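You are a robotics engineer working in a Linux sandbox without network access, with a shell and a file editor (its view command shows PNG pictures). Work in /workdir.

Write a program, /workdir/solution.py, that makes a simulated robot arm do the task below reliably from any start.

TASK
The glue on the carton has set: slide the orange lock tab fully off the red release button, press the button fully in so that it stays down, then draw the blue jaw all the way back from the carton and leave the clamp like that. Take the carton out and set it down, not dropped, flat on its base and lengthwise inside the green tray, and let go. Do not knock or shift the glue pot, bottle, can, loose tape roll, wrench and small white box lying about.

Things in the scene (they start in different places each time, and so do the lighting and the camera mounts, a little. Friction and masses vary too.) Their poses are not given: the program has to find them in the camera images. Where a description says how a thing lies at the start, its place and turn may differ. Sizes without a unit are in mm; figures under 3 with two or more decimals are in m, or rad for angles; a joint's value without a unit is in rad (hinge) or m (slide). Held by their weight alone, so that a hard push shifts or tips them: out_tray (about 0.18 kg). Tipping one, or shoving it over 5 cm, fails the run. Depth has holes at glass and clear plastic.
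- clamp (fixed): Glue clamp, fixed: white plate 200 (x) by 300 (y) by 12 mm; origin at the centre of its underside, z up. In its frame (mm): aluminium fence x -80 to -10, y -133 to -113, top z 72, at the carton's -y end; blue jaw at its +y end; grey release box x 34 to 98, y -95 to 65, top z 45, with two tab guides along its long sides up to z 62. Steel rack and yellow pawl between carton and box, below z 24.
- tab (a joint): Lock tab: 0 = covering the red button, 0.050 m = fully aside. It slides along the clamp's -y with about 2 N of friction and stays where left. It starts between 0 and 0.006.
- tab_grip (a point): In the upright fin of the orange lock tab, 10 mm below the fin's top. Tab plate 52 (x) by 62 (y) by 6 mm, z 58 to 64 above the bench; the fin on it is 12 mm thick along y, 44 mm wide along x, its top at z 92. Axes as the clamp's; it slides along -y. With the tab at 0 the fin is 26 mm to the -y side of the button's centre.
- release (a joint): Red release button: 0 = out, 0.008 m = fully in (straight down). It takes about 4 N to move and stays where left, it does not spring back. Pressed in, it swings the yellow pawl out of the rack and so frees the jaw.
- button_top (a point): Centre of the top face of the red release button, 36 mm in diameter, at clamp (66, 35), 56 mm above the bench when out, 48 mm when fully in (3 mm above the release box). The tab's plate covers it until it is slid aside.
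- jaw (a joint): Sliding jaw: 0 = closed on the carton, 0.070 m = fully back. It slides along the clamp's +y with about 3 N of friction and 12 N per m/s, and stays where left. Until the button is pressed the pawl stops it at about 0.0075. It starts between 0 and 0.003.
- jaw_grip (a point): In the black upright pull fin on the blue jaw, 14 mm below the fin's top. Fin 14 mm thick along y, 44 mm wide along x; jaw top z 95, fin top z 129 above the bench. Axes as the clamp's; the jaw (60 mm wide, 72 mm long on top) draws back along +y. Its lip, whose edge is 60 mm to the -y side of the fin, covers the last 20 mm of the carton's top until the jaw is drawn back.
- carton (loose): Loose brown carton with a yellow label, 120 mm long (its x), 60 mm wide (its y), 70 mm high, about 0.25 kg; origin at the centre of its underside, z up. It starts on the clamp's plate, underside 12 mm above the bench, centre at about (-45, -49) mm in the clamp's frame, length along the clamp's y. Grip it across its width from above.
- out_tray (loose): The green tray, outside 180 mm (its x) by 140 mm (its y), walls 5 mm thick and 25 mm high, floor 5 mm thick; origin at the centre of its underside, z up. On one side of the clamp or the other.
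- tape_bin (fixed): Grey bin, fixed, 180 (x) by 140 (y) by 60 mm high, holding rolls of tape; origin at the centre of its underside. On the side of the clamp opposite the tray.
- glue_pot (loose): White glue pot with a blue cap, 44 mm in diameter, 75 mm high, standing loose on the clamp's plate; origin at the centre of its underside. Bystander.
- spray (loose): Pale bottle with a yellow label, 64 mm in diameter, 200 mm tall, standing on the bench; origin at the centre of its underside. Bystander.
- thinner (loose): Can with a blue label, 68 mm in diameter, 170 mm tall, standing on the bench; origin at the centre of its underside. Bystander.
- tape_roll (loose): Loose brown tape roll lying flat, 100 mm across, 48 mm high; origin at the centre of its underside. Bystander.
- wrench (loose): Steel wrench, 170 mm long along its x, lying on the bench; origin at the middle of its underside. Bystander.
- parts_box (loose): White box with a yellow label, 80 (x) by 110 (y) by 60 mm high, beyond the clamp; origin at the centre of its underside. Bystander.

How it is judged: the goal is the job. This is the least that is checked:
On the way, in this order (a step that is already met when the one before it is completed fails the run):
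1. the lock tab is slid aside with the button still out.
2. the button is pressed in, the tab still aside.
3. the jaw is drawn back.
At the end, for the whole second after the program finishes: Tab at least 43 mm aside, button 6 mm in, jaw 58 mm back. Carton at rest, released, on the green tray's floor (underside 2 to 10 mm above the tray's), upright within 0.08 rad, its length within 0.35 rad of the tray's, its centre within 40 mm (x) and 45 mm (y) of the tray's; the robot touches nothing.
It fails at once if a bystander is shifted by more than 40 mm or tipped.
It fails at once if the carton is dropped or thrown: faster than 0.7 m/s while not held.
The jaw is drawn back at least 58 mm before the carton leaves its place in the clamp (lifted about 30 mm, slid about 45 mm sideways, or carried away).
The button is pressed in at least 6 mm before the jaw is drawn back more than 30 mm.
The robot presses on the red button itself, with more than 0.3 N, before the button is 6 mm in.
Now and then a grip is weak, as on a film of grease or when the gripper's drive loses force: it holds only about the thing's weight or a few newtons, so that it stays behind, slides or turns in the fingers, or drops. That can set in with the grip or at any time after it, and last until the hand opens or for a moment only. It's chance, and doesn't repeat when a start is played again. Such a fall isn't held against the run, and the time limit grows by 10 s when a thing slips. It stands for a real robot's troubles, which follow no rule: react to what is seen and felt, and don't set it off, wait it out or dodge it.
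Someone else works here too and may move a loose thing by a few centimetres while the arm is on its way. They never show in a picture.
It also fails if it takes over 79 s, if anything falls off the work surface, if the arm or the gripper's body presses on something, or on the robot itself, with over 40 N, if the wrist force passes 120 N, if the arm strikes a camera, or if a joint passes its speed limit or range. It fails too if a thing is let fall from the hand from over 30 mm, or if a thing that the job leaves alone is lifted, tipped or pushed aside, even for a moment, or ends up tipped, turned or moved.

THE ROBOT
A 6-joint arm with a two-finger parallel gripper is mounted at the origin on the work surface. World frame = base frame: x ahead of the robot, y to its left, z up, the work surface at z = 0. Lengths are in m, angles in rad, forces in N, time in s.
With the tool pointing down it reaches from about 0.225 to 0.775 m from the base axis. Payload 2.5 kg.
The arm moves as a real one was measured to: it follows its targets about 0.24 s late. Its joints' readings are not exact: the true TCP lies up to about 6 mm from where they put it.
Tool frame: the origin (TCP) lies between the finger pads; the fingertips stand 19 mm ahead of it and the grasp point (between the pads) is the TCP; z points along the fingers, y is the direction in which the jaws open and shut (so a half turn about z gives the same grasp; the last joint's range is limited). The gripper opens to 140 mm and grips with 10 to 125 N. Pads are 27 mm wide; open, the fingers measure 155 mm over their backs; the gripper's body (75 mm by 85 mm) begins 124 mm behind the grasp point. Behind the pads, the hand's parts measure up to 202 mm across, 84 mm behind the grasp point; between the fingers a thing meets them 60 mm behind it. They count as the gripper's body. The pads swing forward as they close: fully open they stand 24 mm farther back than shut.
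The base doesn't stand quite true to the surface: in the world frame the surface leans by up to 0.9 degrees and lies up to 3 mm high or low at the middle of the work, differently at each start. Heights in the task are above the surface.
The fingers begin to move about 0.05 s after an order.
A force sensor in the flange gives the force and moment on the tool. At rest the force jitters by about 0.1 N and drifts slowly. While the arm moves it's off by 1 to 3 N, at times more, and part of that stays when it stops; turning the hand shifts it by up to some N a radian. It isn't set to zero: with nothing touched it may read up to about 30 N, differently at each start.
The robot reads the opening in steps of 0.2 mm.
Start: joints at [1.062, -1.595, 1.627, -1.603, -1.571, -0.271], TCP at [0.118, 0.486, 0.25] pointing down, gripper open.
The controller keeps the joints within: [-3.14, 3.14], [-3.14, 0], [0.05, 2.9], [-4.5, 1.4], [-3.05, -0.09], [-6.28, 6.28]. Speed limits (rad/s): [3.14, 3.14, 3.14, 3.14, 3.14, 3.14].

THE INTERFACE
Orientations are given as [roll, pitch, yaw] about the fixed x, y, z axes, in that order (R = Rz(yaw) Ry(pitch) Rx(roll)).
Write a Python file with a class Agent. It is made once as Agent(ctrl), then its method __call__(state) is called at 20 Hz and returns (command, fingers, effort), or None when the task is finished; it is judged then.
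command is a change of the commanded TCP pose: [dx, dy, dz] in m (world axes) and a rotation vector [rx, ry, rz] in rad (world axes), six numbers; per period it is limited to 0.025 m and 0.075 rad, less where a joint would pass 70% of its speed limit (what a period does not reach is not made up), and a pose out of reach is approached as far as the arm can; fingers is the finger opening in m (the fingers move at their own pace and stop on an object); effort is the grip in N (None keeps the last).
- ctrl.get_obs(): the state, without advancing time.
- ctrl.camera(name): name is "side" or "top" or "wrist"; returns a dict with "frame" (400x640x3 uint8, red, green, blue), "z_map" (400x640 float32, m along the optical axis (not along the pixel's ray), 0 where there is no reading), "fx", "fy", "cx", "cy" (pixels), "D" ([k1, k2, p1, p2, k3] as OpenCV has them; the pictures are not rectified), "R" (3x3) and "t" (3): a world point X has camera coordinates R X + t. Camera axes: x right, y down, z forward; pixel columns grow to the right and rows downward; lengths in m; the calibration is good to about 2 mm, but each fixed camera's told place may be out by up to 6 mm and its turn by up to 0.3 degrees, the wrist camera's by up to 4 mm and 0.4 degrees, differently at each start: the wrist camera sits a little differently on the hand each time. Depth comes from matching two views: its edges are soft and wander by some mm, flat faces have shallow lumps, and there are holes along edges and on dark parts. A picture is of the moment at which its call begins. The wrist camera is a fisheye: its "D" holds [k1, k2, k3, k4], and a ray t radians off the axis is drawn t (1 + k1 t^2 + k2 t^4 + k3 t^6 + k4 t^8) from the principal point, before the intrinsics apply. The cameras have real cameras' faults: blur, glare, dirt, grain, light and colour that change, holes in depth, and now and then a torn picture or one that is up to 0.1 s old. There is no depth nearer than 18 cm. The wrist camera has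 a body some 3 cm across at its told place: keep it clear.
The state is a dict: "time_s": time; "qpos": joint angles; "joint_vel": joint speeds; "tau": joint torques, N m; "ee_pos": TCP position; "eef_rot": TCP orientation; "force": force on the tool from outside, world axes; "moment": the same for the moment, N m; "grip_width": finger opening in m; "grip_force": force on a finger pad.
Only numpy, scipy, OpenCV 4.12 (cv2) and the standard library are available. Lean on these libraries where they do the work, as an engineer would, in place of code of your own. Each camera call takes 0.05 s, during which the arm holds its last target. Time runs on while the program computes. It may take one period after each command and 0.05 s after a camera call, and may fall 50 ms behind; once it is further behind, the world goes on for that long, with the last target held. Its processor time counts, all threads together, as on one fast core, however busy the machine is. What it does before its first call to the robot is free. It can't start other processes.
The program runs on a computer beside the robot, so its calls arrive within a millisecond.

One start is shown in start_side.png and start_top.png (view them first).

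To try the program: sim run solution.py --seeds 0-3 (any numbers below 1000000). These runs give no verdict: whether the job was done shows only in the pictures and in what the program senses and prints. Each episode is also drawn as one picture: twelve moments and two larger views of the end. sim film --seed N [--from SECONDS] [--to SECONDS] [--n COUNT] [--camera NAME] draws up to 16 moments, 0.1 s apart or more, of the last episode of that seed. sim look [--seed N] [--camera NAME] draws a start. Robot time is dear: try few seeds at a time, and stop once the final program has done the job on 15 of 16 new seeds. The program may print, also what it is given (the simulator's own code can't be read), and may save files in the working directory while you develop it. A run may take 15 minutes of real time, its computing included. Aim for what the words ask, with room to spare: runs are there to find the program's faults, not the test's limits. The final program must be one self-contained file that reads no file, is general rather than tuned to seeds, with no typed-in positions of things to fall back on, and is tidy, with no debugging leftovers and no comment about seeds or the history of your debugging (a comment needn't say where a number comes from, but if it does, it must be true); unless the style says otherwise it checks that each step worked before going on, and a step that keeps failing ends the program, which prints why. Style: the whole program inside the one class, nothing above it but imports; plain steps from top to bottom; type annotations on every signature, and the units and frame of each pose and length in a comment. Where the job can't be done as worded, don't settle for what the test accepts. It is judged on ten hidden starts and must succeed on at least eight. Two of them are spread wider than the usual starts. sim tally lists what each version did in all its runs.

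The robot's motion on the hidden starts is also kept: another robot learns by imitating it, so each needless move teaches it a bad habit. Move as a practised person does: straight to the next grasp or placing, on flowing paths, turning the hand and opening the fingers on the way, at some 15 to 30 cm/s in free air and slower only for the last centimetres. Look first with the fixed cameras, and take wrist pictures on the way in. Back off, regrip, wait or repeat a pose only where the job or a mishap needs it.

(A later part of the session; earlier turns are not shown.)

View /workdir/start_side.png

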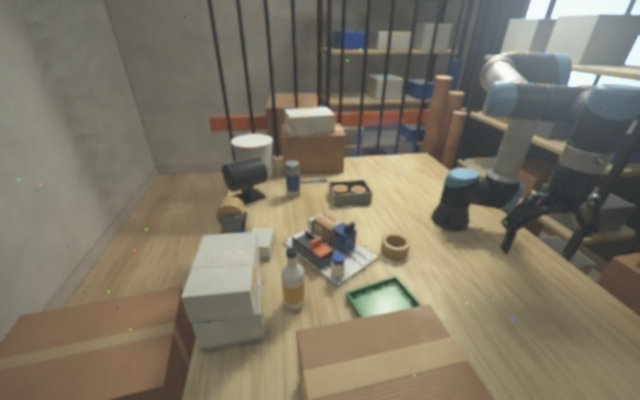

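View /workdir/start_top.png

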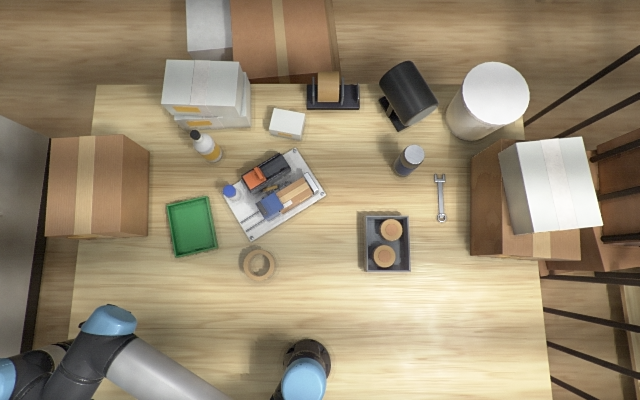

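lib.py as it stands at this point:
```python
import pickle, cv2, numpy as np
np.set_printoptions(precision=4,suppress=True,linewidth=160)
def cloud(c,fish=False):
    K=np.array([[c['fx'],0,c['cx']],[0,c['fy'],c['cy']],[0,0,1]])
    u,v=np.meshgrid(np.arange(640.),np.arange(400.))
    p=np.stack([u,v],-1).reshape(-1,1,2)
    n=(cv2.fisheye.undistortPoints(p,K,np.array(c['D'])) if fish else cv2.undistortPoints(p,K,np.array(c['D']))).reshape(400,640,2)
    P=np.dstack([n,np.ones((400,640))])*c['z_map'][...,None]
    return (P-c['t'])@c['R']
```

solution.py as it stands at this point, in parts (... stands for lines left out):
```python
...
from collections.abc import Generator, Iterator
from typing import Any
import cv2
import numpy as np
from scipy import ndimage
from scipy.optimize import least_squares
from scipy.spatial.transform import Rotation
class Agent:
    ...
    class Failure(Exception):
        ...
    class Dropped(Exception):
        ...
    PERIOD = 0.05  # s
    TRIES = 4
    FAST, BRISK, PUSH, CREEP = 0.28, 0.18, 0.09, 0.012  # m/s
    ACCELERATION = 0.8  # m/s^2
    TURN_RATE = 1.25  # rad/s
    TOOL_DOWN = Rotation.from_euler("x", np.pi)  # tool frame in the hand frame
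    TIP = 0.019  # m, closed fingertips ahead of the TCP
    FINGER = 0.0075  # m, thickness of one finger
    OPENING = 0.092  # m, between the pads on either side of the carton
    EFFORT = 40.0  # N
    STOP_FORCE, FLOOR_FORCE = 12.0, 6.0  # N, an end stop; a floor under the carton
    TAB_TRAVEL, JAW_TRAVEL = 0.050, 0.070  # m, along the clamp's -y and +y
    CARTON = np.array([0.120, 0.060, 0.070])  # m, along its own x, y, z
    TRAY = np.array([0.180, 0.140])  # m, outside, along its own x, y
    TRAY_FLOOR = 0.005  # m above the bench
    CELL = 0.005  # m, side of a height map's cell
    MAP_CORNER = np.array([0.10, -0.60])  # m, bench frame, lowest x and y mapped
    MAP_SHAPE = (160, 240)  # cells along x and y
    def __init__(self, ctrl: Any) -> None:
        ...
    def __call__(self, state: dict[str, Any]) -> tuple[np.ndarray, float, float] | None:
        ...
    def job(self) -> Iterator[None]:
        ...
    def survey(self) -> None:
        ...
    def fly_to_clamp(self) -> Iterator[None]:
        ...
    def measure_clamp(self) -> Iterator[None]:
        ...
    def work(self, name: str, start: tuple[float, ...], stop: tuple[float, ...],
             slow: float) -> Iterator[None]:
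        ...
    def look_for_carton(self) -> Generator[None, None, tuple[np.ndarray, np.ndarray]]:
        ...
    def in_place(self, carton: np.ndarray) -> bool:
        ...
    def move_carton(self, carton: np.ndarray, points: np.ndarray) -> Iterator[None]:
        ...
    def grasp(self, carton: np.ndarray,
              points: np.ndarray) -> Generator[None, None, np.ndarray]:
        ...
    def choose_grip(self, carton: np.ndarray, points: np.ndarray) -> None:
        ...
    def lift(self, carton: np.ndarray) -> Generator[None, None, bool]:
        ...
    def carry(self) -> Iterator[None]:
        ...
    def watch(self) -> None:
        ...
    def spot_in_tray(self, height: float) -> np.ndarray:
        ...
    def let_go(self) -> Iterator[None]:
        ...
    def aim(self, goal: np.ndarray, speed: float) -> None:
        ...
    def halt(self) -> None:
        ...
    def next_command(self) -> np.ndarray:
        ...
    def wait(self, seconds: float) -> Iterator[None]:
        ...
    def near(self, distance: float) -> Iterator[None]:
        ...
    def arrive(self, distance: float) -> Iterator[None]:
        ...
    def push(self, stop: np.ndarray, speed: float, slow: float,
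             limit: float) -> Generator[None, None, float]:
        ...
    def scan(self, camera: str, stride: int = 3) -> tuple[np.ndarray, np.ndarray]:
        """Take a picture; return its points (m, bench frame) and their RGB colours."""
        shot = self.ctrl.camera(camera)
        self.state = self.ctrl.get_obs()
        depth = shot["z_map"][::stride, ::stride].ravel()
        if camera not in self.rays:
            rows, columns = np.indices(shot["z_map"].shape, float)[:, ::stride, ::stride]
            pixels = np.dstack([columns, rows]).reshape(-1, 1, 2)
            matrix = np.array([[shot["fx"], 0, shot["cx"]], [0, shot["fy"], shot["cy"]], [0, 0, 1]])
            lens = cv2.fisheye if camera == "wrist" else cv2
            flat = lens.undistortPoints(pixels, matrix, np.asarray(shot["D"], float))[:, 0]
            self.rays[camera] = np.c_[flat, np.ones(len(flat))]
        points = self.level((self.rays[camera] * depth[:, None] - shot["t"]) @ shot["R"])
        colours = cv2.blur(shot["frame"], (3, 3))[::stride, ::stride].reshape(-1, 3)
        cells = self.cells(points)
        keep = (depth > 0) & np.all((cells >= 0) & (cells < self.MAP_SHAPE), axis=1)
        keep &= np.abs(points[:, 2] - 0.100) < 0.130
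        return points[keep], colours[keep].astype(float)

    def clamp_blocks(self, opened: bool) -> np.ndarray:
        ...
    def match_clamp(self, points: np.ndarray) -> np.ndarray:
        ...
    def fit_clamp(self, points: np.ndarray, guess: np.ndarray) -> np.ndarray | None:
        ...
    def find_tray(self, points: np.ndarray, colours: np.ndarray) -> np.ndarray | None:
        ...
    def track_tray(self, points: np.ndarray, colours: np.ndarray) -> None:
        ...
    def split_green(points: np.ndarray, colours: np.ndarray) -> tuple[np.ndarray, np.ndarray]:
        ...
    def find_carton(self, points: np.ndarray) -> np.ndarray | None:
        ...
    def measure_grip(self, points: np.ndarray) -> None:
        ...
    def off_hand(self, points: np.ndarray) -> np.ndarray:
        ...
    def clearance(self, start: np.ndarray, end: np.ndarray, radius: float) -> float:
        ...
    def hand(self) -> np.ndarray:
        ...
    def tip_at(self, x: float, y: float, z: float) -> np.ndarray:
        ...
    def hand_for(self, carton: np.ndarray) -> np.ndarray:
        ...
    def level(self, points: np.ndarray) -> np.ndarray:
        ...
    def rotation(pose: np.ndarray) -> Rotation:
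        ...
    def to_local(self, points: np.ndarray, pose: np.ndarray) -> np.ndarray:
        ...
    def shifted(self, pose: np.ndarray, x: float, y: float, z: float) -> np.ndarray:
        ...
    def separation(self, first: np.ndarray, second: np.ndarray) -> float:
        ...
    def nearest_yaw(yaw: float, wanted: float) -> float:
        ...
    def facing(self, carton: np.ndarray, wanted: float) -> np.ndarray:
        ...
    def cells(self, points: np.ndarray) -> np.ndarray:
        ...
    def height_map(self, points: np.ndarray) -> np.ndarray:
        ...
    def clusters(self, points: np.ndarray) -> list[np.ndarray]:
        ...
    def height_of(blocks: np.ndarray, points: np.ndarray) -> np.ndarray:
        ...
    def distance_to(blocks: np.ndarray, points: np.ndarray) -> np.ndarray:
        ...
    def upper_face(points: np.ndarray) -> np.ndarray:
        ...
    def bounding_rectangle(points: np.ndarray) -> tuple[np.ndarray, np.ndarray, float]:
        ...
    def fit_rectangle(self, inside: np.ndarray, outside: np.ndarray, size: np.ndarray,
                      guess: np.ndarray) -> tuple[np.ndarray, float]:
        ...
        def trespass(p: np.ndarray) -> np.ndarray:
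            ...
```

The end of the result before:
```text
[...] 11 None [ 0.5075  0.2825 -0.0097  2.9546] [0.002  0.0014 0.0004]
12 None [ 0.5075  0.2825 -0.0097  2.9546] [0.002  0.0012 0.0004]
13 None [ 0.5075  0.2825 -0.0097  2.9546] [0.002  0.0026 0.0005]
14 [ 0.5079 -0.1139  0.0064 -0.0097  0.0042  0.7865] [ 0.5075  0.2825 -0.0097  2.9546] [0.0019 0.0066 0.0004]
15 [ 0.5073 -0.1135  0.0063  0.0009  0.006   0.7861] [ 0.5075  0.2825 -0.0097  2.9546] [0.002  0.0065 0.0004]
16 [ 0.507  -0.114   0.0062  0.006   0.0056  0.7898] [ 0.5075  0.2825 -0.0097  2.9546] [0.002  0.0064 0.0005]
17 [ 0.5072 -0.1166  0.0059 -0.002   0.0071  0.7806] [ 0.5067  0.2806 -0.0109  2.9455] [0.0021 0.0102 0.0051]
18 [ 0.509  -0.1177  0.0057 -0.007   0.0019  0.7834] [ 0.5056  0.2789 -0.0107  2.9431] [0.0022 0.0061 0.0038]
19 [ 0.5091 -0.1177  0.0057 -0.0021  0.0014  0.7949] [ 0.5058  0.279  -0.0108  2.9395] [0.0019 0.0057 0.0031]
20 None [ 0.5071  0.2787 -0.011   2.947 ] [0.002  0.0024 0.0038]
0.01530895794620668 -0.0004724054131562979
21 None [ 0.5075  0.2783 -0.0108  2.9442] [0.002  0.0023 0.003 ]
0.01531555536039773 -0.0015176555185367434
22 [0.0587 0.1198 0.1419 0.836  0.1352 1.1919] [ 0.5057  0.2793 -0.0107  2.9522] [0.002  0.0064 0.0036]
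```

```bash
cd /workdir; sim run dev.py --seeds 0,2,5,7 2>&1 | cut -c1-220
```

```text
seed 0: ran (19.39 s, 0.39 s of it while the program computed)
  peaks (forces smoothed over 0.04 s; joint_speed as a share of its limit): {'wrist_N': 32.41, 'joint_speed': 0.49}
  printed:
    0.05 survey [ 0.5   0.05  0.   -0.01] [ 0.434 -0.244  2.946]
    3.49 clamp d [-0.005 -0.002  0.002  0.02 ]
    5.54 push 0.0022 [-0.    -0.002 -0.   ]
    7.44 push 0.0009 [ 0.    -0.     0.001]
    10.69 push 0.0028 [0.    0.003 0.   ]
    10.74 carton [ 0.452 -0.002  0.014  0.002 -0.003  1.587] ('clamp', array([-0.044, -0.049,  0.012]), 'tray', array([ 0.03 , -0.241,  0.014]))
    12.54 carton [ 0.454  0.001  0.014 -0.008  0.004  1.59 ] ('clamp', array([-0.042, -0.046,  0.012]), 'tray', array([ 0.024, -0.242,  0.013]))
    13.49 push inf [-0.    -0.     0.001]
    13.74 grip 0.0 0.027 0.059168000000000005 41.97717010974884
    14.29 lift True 0.140 grip 0.0190 0.002
    14.94 watch dtray [-0.    -0.002  0.001 -0.004] grip 0.0264 -0.001
    15.39 watch dtray [-0.003 -0.001 -0.     0.01 ] grip 0.0273 -0.000
    15.94 watch dtray [-0.002 -0.001  0.     0.001] grip 0.0310 -0.003
    16.94 push 0.0052 [-0.     0.     0.005]
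    18.09 carton [ 0.429 -0.246  0.007  0.005  0.002  2.955] ('clamp', array([-0.069, -0.292,  0.006]), 'tray', array([0.001, 0.   , 0.005]))
    Done: the clamp is open and the carton stands in the tray.
    18.09 end /workdir/data/r_4963_19359.pkl
seed 2: ran (39.28 s, 0.43 s of it while the program computed)
  peaks (forces smoothed over 0.04 s; joint_speed as a share of its limit): {'wrist_N': 19.75, 'joint_speed': 0.45}
  printed:
    0.05 survey [ 0.584 -0.117 -0.    -0.822] [0.519 0.281 2.95 ]
    4.28 clamp d [-0.006  0.003 -0.005  0.023]
    6.23 push 0.0006 [-0.    -0.001  0.   ]
    8.08 push 0.0012 [ 0.    -0.     0.001]
    11.23 push 0.002 [0.002 0.001 0.   ]
    11.28 carton [ 0.508 -0.114  0.006 -0.003  0.007  0.789] ('clamp', array([-0.049, -0.05 ,  0.012]), 'tray', array([-0.064,  0.39 ,  0.006]))
    13.08 carton [ 0.509 -0.118  0.006 -0.007  0.003  0.792] ('clamp', array([-0.045, -0.053,  0.012]), 'tray', array([-0.066,  0.394,  0.006]))
    14.03 push inf [-0.     0.     0.001]
    14.28 grip 0.0 0.027 0.059168000000000005 42.50117003917694
    15.03 lift False 0.163 grip 0.0183 0.005
    The carton slips in the fingers; putting it back.
    17.68 push 0.0083 [ 0.    -0.    -0.008]
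    18.83 carton [ 0.51  -0.117  0.006 -0.001  0.003  0.799] ('clamp', array([-0.045, -0.052,  0.012]), 'tray', array([-0.067,  0.393,  0.006]))
    19.48 carton [ 0.51  -0.118  0.006 -0.005  0.001  0.792] ('clamp', array([-0.044, -0.052,  0.012]), 'tray', array([-0.09 ,  0.388,  0.016]))
    20.43 push inf [-0.     0.     0.001]
    20.68 grip 0.0 0.027 0.059168000000000005 42.22615957260132
    21.43 lift False 0.163 grip 0.0183 0.002
    The carton slips in the fingers; putting it back.
    24.08 push 0.0083 [ 0.    -0.    -0.008]
    25.23 carton [ 0.511 -0.119  0.006 -0.007 -0.     0.776] ('clamp', array([-0.043, -0.051,  0.012]), 'tray', array([-0.091,  0.388,  0.016]))
    25.88 carton [ 0.511 -0.119  0.006 -0.006  0.001  0.803] ('clamp', array([-0.043, -0.052,  0.012]), 'tray', array([-0.09 ,  0.388,  0.016]))
    26.83 push inf [-0.     0.     0.001]
    27.08 grip 0.0 0.027 0.059168000000000005 42.3140412569046
    27.83 lift False 0.163 grip 0.0184 0.004
    The carton slips in the fingers; putting it back.
    30.43 push 0.0081 [-0.     0.    -0.008]
    31.58 carton [ 0.511 -0.119  0.006 -0.005  0.001  0.811] ('clamp', array([-0.043, -0.051,  0.012]), 'tray', array([-0.09 ,  0.388,  0.016]))
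    32.23 carton [ 0.511 -0.118  0.006 -0.004  0.     0.795] ('clamp', array([-0.043, -0.051,  0.012]), 'tray', array([-0.09 ,  0.388,  0.016]))
    33.18 push inf [-0.     0.     0.001]
    33.43 grip 0.0 0.027 0.059168000000000005 42.47026562690735
    34.18 lift False 0.163 grip 0.0183 0.001
    The carton slips in the fingers; putting it back.
    36.78 push 0.0082 [-0.     0.    -0.008]
    37.93 carton [ 0.511 -0.118  0.006 -0.002  0.002  0.792] ('clamp', array([-0.044, -0.051,  0.012]), 'tray', array([-0.09 ,  0.388,  0.017]))
    Stopped: the carton keeps slipping or does not stand in the tray.
    37.93 end /workdir/data/r_4962_19375.pkl
seed 5: ran (36.06 s, 0.41 s of it while the program computed)
  peaks (forces smoothed over 0.04 s; joint_speed as a share of its limit): {'wrist_N': 28.74, 'joint_speed': 0.45}
  printed:
    0.05 survey [ 0.567  0.127  0.    -0.065] [ 0.454 -0.403  0.189]
    3.56 clamp d [0.005 0.002 0.006 0.005]
    5.36 push 0.0009 [0.    0.001 0.   ]
    7.31 push 0.0006 [0.    0.    0.001]
    10.61 push 0.0035 [0.001 0.003 0.   ]
    10.66 carton [0.519 0.083 0.017 0.003 0.002 1.506] ('clamp', array([-0.05 , -0.049,  0.011]), 'tray', array([0.155, 0.465, 0.017]))
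    12.46 carton [0.517 0.086 0.017 0.001 0.003 1.506] ('clamp', array([-0.052, -0.046,  0.011]), 'tray', array([0.154, 0.469, 0.017]))
    13.41 push inf [ 0.    -0.     0.001]
    13.66 grip 0.0 0.027 0.059168000000000005 43.329527378082275
    14.21 lift False 0.140 grip 0.0189 -0.002
    The carton slips in the fingers; putting it back.
    16.41 push 0.0076 [-0.     0.    -0.008]
    17.56 carton [ 0.517  0.086  0.017 -0.007  0.003  1.484] ('clamp', array([-0.052, -0.046,  0.011]), 'tray', array([0.154, 0.469, 0.017]))
    18.21 carton [ 0.517  0.086  0.017 -0.002  0.003  1.52 ] ('clamp', array([-0.052, -0.046,  0.011]), 'tray', array([0.154, 0.469, 0.017]))
    19.16 push inf [-0.     0.     0.001]
    19.41 grip 0.0 0.027 0.059168000000000005 42.15907394886017
    19.96 lift False 0.140 grip 0.0188 -0.001
    The carton slips in the fingers; putting it back.
    22.16 push 0.0076 [-0.     0.    -0.008]
    23.31 carton [ 0.517  0.086  0.017 -0.004  0.005  1.506] ('clamp', array([-0.053, -0.046,  0.011]), 'tray', array([0.154, 0.469, 0.017]))
    23.96 carton [ 0.517  0.086  0.017 -0.001  0.003  1.507] ('clamp', array([-0.052, -0.046,  0.011]), 'tray', array([0.154, 0.469, 0.017]))
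    24.91 push inf [-0.     0.     0.001]
    25.16 grip 0.0 0.027 0.059168000000000005 43.005589842796326
    25.71 lift False 0.140 grip 0.0190 -0.002
    The carton slips in the fingers; putting it back.
    27.91 push 0.0075 [-0.     0.    -0.008]
    29.06 carton [ 0.517  0.087  0.017 -0.007  0.003  1.497] ('clamp', array([-0.052, -0.045,  0.011]), 'tray', array([0.154, 0.469, 0.017]))
    29.71 carton [0.517 0.087 0.017 0.002 0.001 1.497] ('clamp', array([-0.053, -0.045,  0.011]), 'tray', array([0.154, 0.469, 0.017]))
    30.66 push inf [-0.    -0.     0.001]
    30.91 grip 0.0 0.027 0.059168000000000005 42.44957685470581
    31.46 lift False 0.140 grip 0.0167 -0.003
    The carton slips in the fingers; putting it back.
    33.61 push 0.0074 [ 0.     0.    -0.007]
    34.76 carton [ 0.517  0.087  0.017 -0.003  0.002  1.505] ('clamp', array([-0.052, -0.045,  0.011]), 'tray', array([0.154, 0.469, 0.017]))
    Stopped: the carton keeps slipping or does not stand in the tray.
    34.76 end /workdir/data/r_4964_19375.pkl
seed 7: ran (39.65 s, 0.4 s of it while the program computed)
  peaks (forces smoothed over 0.04 s; joint_speed as a share of its limit): {'wrist_N': 22.61, 'joint_speed': 0.47}
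  printed:
    0.05 survey [ 0.505  0.101 -0.001 -0.175] [0.489 0.377 0.031]
    3.45 clamp d [0.001 0.001 0.004 0.025]
    5.30 push 0.0002 [0. 0. 0.]
    7.05 push 0.0023 [ 0.    -0.     0.002]
    10.35 push 0.0036 [0.001 0.003 0.   ]
    10.40 carton [ 0.452  0.063  0.016  0.006 -0.     1.431] ('clamp', array([-0.047, -0.047,  0.013]), 'tray', array([-0.047, -0.313,  0.016]))
    12.20 carton [ 0.449  0.062  0.016 -0.     0.008  1.429] ('clamp', array([-0.049, -0.049,  0.013]), 'tray', array([-0.054, -0.317,  0.014]))
    13.15 push inf [0.    0.    0.001]
    13.40 grip 0.0 0.027 0.058996 43.3159214258194
    14.25 lift False 0.197 grip 0.0181 0.000
    The carton slips in the fingers; putting it back.
    17.10 push 0.0082 [-0.     0.    -0.008]
    18.25 carton [0.447 0.063 0.016 0.004 0.008 1.439] ('clamp', array([-0.052, -0.049,  0.013]), 'tray', array([-0.056, -0.316,  0.013]))
    18.90 carton [ 0.448  0.062  0.016 -0.001  0.005  1.437] ('clamp', array([-0.05 , -0.049,  0.013]), 'tray', array([-0.055, -0.316,  0.014]))
    19.85 push inf [-0.     0.     0.001]
    20.10 grip 0.0 0.027 0.059168000000000005 42.32238292694092
    20.95 lift False 0.197 grip 0.0182 -0.002
    The carton slips in the fingers; putting it back.
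    23.80 push 0.0081 [-0.     0.    -0.008]
    24.95 carton [0.446 0.063 0.016 0.003 0.006 1.432] ('clamp', array([-0.053, -0.048,  0.013]), 'tray', array([-0.057, -0.315,  0.013]))
    25.60 carton [0.446 0.063 0.016 0.009 0.005 1.442] ('clamp', array([-0.052, -0.049,  0.013]), 'tray', array([-0.057, -0.316,  0.014]))
    26.55 push inf [0.    0.    0.001]
    26.80 grip 0.0 0.027 0.059168000000000005 43.083627820014954
    27.65 lift False 0.197 grip 0.0180 -0.003
    The carton slips in the fingers; putting it back.
    30.50 push 0.0081 [-0.     0.    -0.008]
    31.65 carton [ 0.445  0.063  0.016 -0.001  0.007  1.447] ('clamp', array([-0.054, -0.049,  0.013]), 'tray', array([-0.058, -0.316,  0.014]))
    32.30 carton [0.444 0.063 0.016 0.001 0.007 1.449] ('clamp', array([-0.054, -0.048,  0.013]), 'tray', array([-0.058, -0.315,  0.014]))
    33.25 push inf [ 0.    -0.     0.001]
    33.50 grip 0.0 0.027 0.058996 43.01582336425781
    34.35 lift False 0.197 grip 0.0182 -0.004
    The carton slips in the fingers; putting it back.
    37.20 push 0.0081 [-0.     0.    -0.008]
    38.35 carton [ 0.443  0.063  0.016 -0.001  0.006  1.446] ('clamp', array([-0.056, -0.049,  0.013]), 'tray', array([-0.06 , -0.316,  0.013]))
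    Stopped: the carton keeps slipping or does not stand in the tray.
    38.35 end /workdir/data/r_4965_19376.pkl
seed 0 drawn, picture: /workdir/pics/film_13_0.png
seed 2 drawn, picture: /workdir/pics/film_13_2.png
seed 5 drawn, picture: /workdir/pics/film_13_5.png
seed 7 drawn, picture: /workdir/pics/film_13_7.png
4 run
```

```bash
cd /workdir; python3 - <<'E'
s=open('solution.py').read()
s=s.replace('''        shot = self.ctrl.camera(camera)
        self.state = self.ctrl.get_obs()
''','''        self.state = self.ctrl.get_obs()  # the hand as it is in the picture
        shot = self.ctrl.camera(camera)
''')
open('solution.py','w').write(s)
E
rm data/r_*; sim run dev.py --seeds 5,7,8,9 2>&1 | cut -c1-220
```

```text
seed 5: ran (20.42 s, 0.37 s of it while the program computed)
  peaks (forces smoothed over 0.04 s; joint_speed as a share of its limit): {'wrist_N': 27.94, 'joint_speed': 0.45}
  printed:
    0.00 survey [ 0.567  0.127  0.    -0.065] [ 0.454 -0.403  0.189]
    3.47 clamp d [0.005 0.002 0.006 0.007]
    5.32 push 0.0009 [0.    0.001 0.   ]
    7.27 push 0.0006 [0.    0.    0.001]
    10.62 push 0.0038 [0.001 0.004 0.   ]
    10.62 carton [ 0.519  0.083  0.017 -0.004  0.     1.508] ('clamp', array([-0.05 , -0.048,  0.011]), 'tray', array([0.156, 0.465, 0.017]))
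    12.42 carton [ 0.517  0.086  0.017 -0.003  0.004  1.495] ('clamp', array([-0.053, -0.045,  0.011]), 'tray', array([0.153, 0.469, 0.017]))
    13.42 push inf [-0.    -0.     0.001]
    13.67 grip 0.0 0.027 0.059168000000000005 42.347769141197205
    14.17 lift True 0.140 grip 0.0262 0.002
    15.62 watch dtray [0. 0. 0. 0.] grip 0.0262 0.008
    16.02 watch dtray [ 0.008 -0.001  0.006  0.032] grip 0.0262 0.009
    16.57 watch dtray [-0.001  0.001 -0.001  0.007] grip 0.0262 0.011
    17.97 push 0.0005 [-0.  0. -0.]
    19.07 carton [ 0.462 -0.403  0.011 -0.002 -0.001  0.249] ('clamp', array([-0.08 , -0.537,  0.005]), 'tray', array([ 0.001, -0.001,  0.005]))
    Done: the clamp is open and the carton stands in the tray.
    19.07 end /workdir/data/r_10155_19409.pkl
seed 7: ran (19.95 s, 0.3 s of it while the program computed)
  peaks (forces smoothed over 0.04 s; joint_speed as a share of its limit): {'wrist_N': 30.98, 'joint_speed': 0.55}
  printed:
    0.00 survey [ 0.505  0.101 -0.001 -0.175] [0.489 0.377 0.031]
    3.30 clamp d [0.001 0.003 0.004 0.022]
    5.35 push 0.0014 [-0.    -0.001  0.   ]
    7.15 push 0.0022 [ 0.    -0.     0.002]
    10.30 push 0.0018 [0.001 0.002 0.   ]
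    10.30 carton [0.452 0.063 0.016 0.006 0.004 1.431] ('clamp', array([-0.047, -0.049,  0.013]), 'tray', array([-0.047, -0.312,  0.016]))
    12.10 carton [ 0.45   0.061  0.016 -0.001  0.007  1.442] ('clamp', array([-0.048, -0.051,  0.013]), 'tray', array([-0.055, -0.317,  0.014]))
    13.10 push inf [0.    0.    0.001]
    13.35 grip 0.0 0.027 0.058996 43.320322036743164
    14.15 lift True 0.197 grip 0.0268 -0.001
    15.00 watch dtray [-0.003 -0.002 -0.001 -0.005] grip 0.0268 -0.005
    15.35 watch dtray [ 0.001  0.002  0.001 -0.016] grip 0.0267 -0.004
    16.25 watch dtray [ 0.004 -0.005  0.001  0.051] grip 0.0267 0.000
    17.50 push 0.0024 [-0.    -0.     0.002]
    18.60 carton [ 0.491  0.378  0.009  0.003 -0.001  0.113] ('clamp', array([-0.056,  0.268,  0.006]), 'tray', array([0.001, 0.001, 0.006]))
    Done: the clamp is open and the carton stands in the tray.
    18.60 end /workdir/data/r_10156_19407.pkl
seed 8: ran (21.26 s, 0.36 s of it while the program computed)
  peaks (forces smoothed over 0.04 s; joint_speed as a share of its limit): {'wrist_N': 31.89, 'joint_speed': 0.32}; upsets: ['out_tray was moved 16 mm at 16.8 s']
  printed:
    0.00 survey [0.561 0.032 0.    0.284] [0.354 0.352 3.083]
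    3.56 clamp d [ 0.002  0.006 -0.002  0.029]
    5.61 push 0.0011 [ 0.    -0.001 -0.   ]
    7.56 push 0.0006 [ 0.    -0.     0.001]
    10.86 push 0.0038 [-0.001  0.004  0.   ]
    10.86 carton [ 0.536 -0.023  0.011 -0.002  0.008  1.868] ('clamp', array([-0.044, -0.049,  0.013]), 'tray', array([-0.204,  0.363,  0.011]))
    12.66 carton [ 0.539 -0.02   0.009  0.003  0.006  1.876] ('clamp', array([-0.041, -0.047,  0.012]), 'tray', array([-0.199,  0.37 ,  0.016]))
    13.71 push inf [-0.     0.     0.001]
    13.96 grip 0.0 0.027 0.059168000000000005 41.65857195854187
    14.81 lift True 0.197 grip 0.0241 0.001
    16.01 watch dtray [0. 0. 0. 0.] grip 0.0242 0.001
    16.41 watch dtray [0. 0. 0. 0.] grip 0.0242 0.000
    17.21 watch dtray [0.013 0.016 0.003 0.001] grip 0.0241 0.003
    18.81 push 0.0002 [-0. -0.  0.]
    19.91 carton [0.363 0.374 0.002 0.004 0.006 3.102] ('clamp', array([-0.087,  0.382,  0.005]), 'tray', array([ 0.001, -0.002,  0.006]))
    Done: the clamp is open and the carton stands in the tray.
    19.91 end /workdir/data/r_10154_19411.pkl
seed 9: ran (29.5 s, 0.3 s of it while the program computed)
  peaks (forces smoothed over 0.04 s; joint_speed as a share of its limit): {'wrist_N': 22.91, 'joint_speed': 0.45}; upsets: ['out_tray was moved 22 mm at 20.3 s']
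  printed:
    0.00 survey [ 0.633 -0.069  0.    -0.15 ] [ 0.399 -0.275  0.16 ]
    4.05 clamp d [-0.003 -0.004  0.002  0.046]
    5.85 push 0.0018 [ 0.     0.002 -0.   ]
    7.85 push 0.0002 [ 0. -0. -0.]
    11.55 push 0.0078 [0.001 0.008 0.   ]
    The end stop of the jaw was not where it belongs; looking again.
    13.60 clamp d [ 0.002  0.008  0.    -0.033]
    15.80 push 0.0022 [-0.    -0.002 -0.   ]
    15.80 carton [ 0.58  -0.115  0.014  0.004  0.005  1.464] ('clamp', array([-0.045, -0.057,  0.012]), 'tray', array([0.204, 0.129, 0.014]))
    17.60 carton [ 0.581 -0.112  0.013  0.002  0.002  1.482] ('clamp', array([-0.045, -0.054,  0.011]), 'tray', array([0.208, 0.129, 0.013]))
    18.60 push inf [-0.    -0.     0.001]
    18.85 grip 0.0 0.027 0.059168000000000005 42.02470064163208
    19.35 lift True 0.140 grip 0.0266 0.000
    19.95 watch dtray [0. 0. 0. 0.] grip 0.0266 0.003
    20.40 watch dtray [0. 0. 0. 0.] grip 0.0267 0.006
    20.95 watch dtray [0. 0. 0. 0.] grip 0.0266 0.007
    21.60 push 0.0166 [ 0.    -0.001  0.017]
    22.70 carton [ 0.407 -0.278  0.017 -0.006 -0.183  0.176] ('clamp', array([-0.194, -0.242,  0.014]), 'tray', array([ 0.006, -0.001,  0.016]))
    23.50 carton [ 0.409 -0.278  0.017 -0.009 -0.182  0.188] ('clamp', array([-0.193, -0.242,  0.014]), 'tray', array([0.035, 0.005, 0.016]))
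    24.50 push inf [-0.    -0.     0.001]
    24.75 grip 0.0 0.027 0.059168000000000005 40.7515150308609
    25.10 lift True 0.115 grip 0.0265 0.004
    25.15 watch dtray [0. 0. 0. 0.] grip 0.0266 0.001
    25.20 watch dtray [0. 0. 0. 0.] grip 0.0265 0.003
    25.55 watch dtray [0. 0. 0. 0.] grip 0.0265 0.003
    27.05 push 0.0009 [ 0.    -0.    -0.001]
    28.15 carton [ 0.375 -0.29   0.006 -0.011 -0.004  0.143] ('clamp', array([-0.224, -0.258,  0.004]), 'tray', array([-0.   , -0.001,  0.005]))
    Done: the clamp is open and the carton stands in the tray.
    28.15 end /workdir/data/r_10158_19420.pkl
seed 5 drawn, picture: /workdir/pics/film_17_5.png
seed 7 drawn, picture: /workdir/pics/film_17_7.png
seed 8 drawn, picture: /workdir/pics/film_17_8.png
seed 9 drawn, picture: /workdir/pics/film_17_9.png
4 run
```

```bash
cd /workdir; cat > v4.py <<'E'
from lib import *
import sys,glob
f=glob.glob(f'data/r_{sys.argv[1]}*')[0]
log,pics,*_=pickle.load(open(f,'rb'))
t0,t1=float(sys.argv[2]),float(sys.argv[3]); ims=[]
for n,st,c in pics:
    if not t0<=st['time_s']<=t1: continue
    im=c['frame'][...,::-1].copy(); cv2.putText(im,f"{st['time_s']:.2f}",(5,20),0,.7,(0,255,255),2)
    P=cloud(c,n=='wrist'); d=cv2.applyColorMap(np.clip((P[...,2]+.02)/.2*255,0,255).astype(np.uint8),cv2.COLORMAP_TURBO); d[c['z_map']==0]=0
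    ims.append(np.hstack([im,d]))
cv2.imwrite(sys.argv[4] if len(sys.argv)>4 else 'm.png',np.vstack(ims))
E
python3 v4.py 10158 19.5 23; python3 v4.py 10158 3 4.1 m2.png
```

View /workdir/m.png

View /workdir/m2.png

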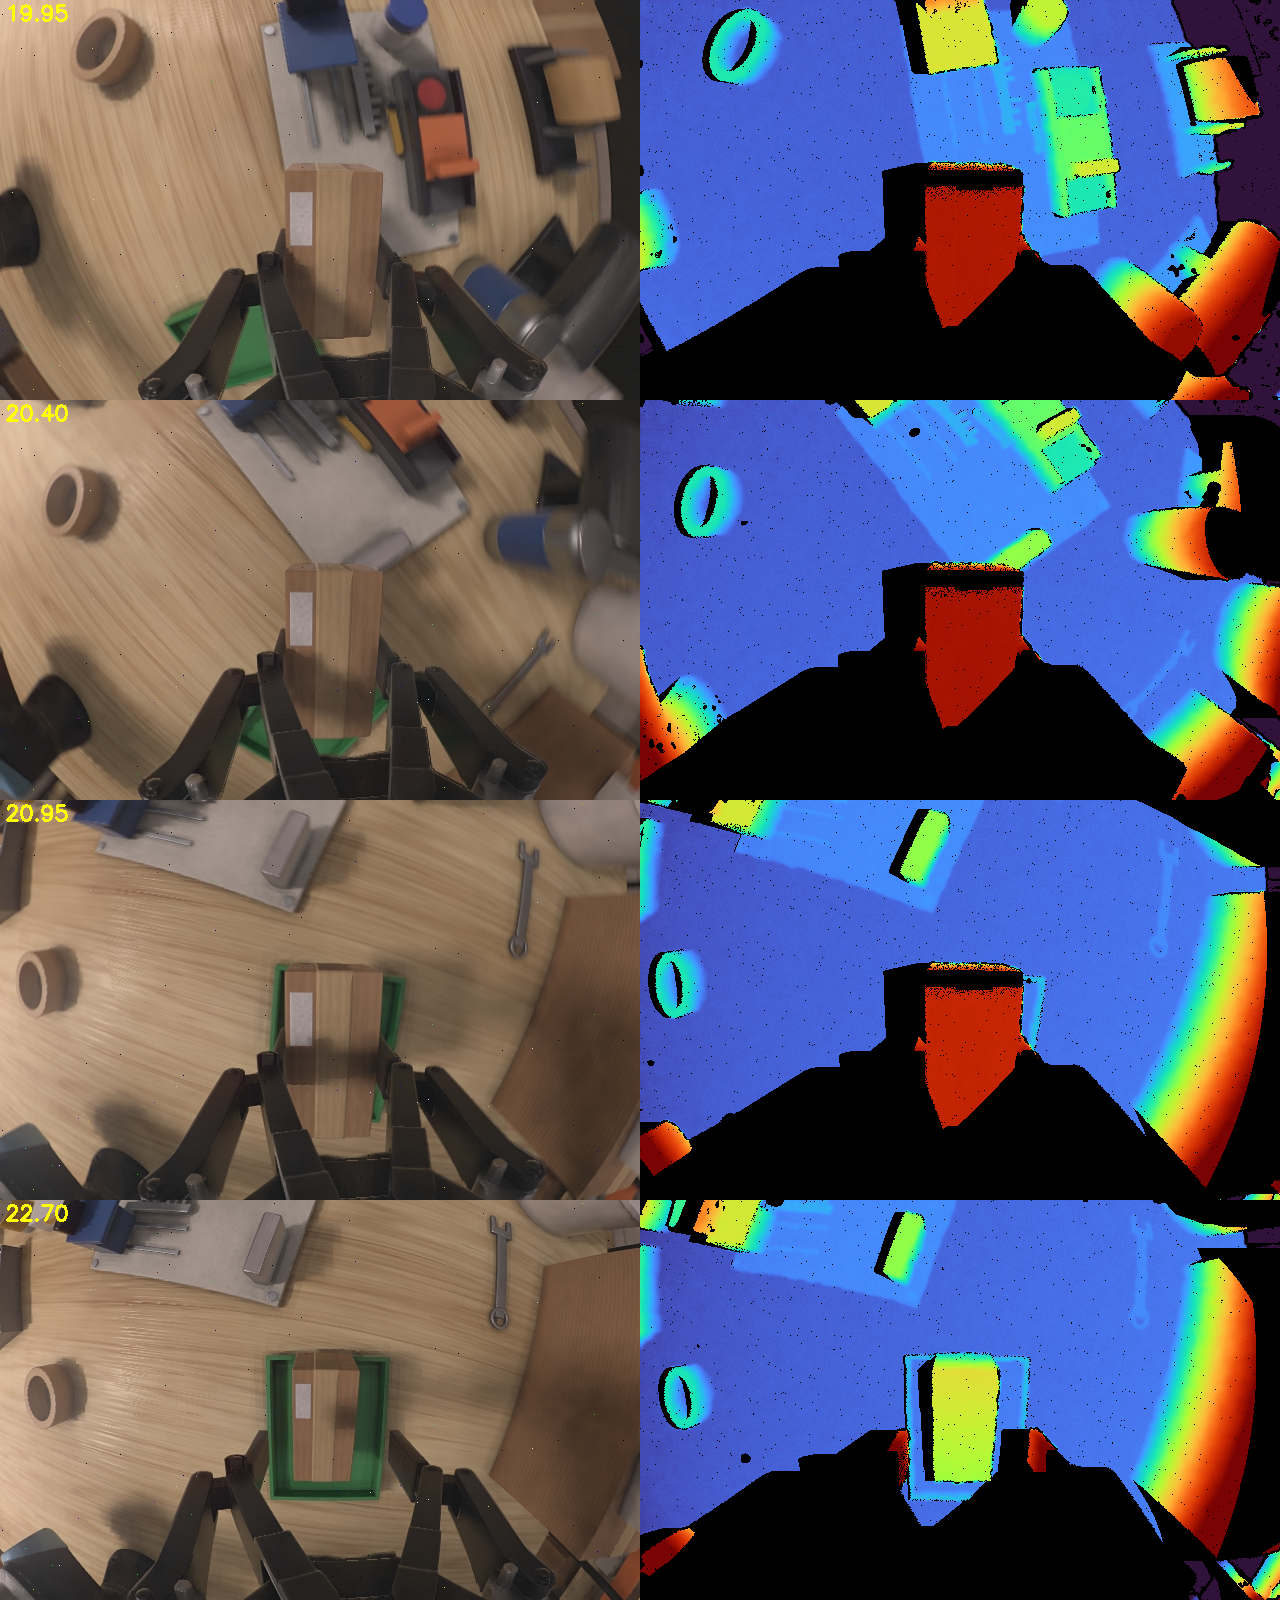

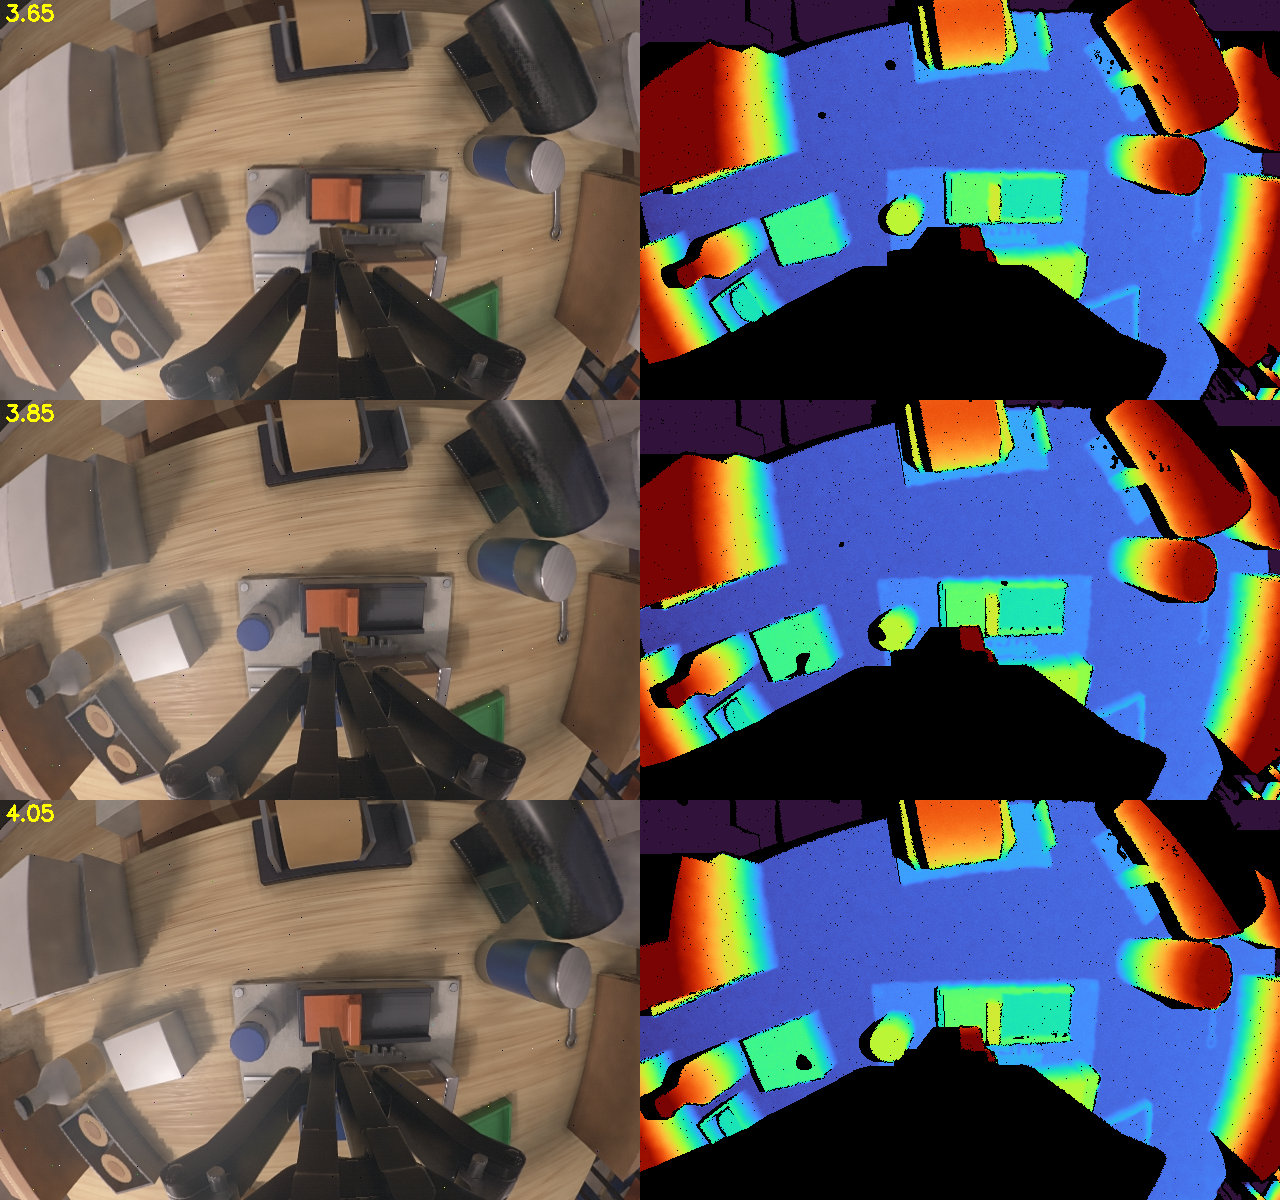

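```bash
cd /workdir; cat > v5.py <<'E'
from lib import *
import solution,glob
class C:
    def __init__(s,d,st): s.d=d; s.st=st
    def camera(s,n): return s.d
    def get_obs(s): return s.st
log,pics,q,pl=pickle.load(open('data/e_0.58.pkl','rb'))
a=solution.Agent(None); a.bench=pl; a.clamp=np.array([.5785,-.1145,-.0055,0,0,-.805]); ims=[]
for i,op in((3,0),(7,0),(14,1),(18,1)):
    tag,st,c=pics[i]; a.ctrl=C(c,st); P,col=a.scan('wrist',1); l=a.to_local(P,a.clamp); B=a.clamp_blocks(op)
    k=(abs(l[:,0])<.12)&(abs(l[:,1])<.17); l=l[k]; col=col[k]; d=a.distance_to(B,l)
    o=np.argsort(l[:,2]); u=((.17-l[o,1])*2000).astype(int); v=((.12-l[o,0])*2000).astype(int)
    row=[]
    for cc in (col[o,::-1],cv2.applyColorMap(np.clip(128+d[o]*12000,0,255).astype(np.uint8)[:,None],cv2.COLORMAP_JET)[:,0]):
        im=np.zeros((484,684,3),np.uint8)
        for du in(0,1,2):
            for dv in (0,1,2): im[v+dv,u+du]=cc
        for b in B: cv2.rectangle(im,(int((.17-b[2])*2000),int((.12-b[0])*2000)),(int((.17-b[3])*2000),int((.12-b[1])*2000)),(255,255,255),1)
        row.append(im)
    ims.append(np.hstack(row))
cv2.imwrite('m.png',np.vstack(ims))
for f,t in (('10154',16.8),('10158',20.3)):
    log,pics,b,cl,tr,_=pickle.load(open(glob.glob(f'data/r_{f}*')[0],'rb'))
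    st=min(log,key=lambda x:abs(x[0]['time_s']-t))[0]; print(st['ee_pos']-tr[:3])
E
python3 v5.py
```

View /workdir/m.png

```text
[ 0.006  -0.0467  0.2029]
[0.1277 0.1059 0.1425]
```

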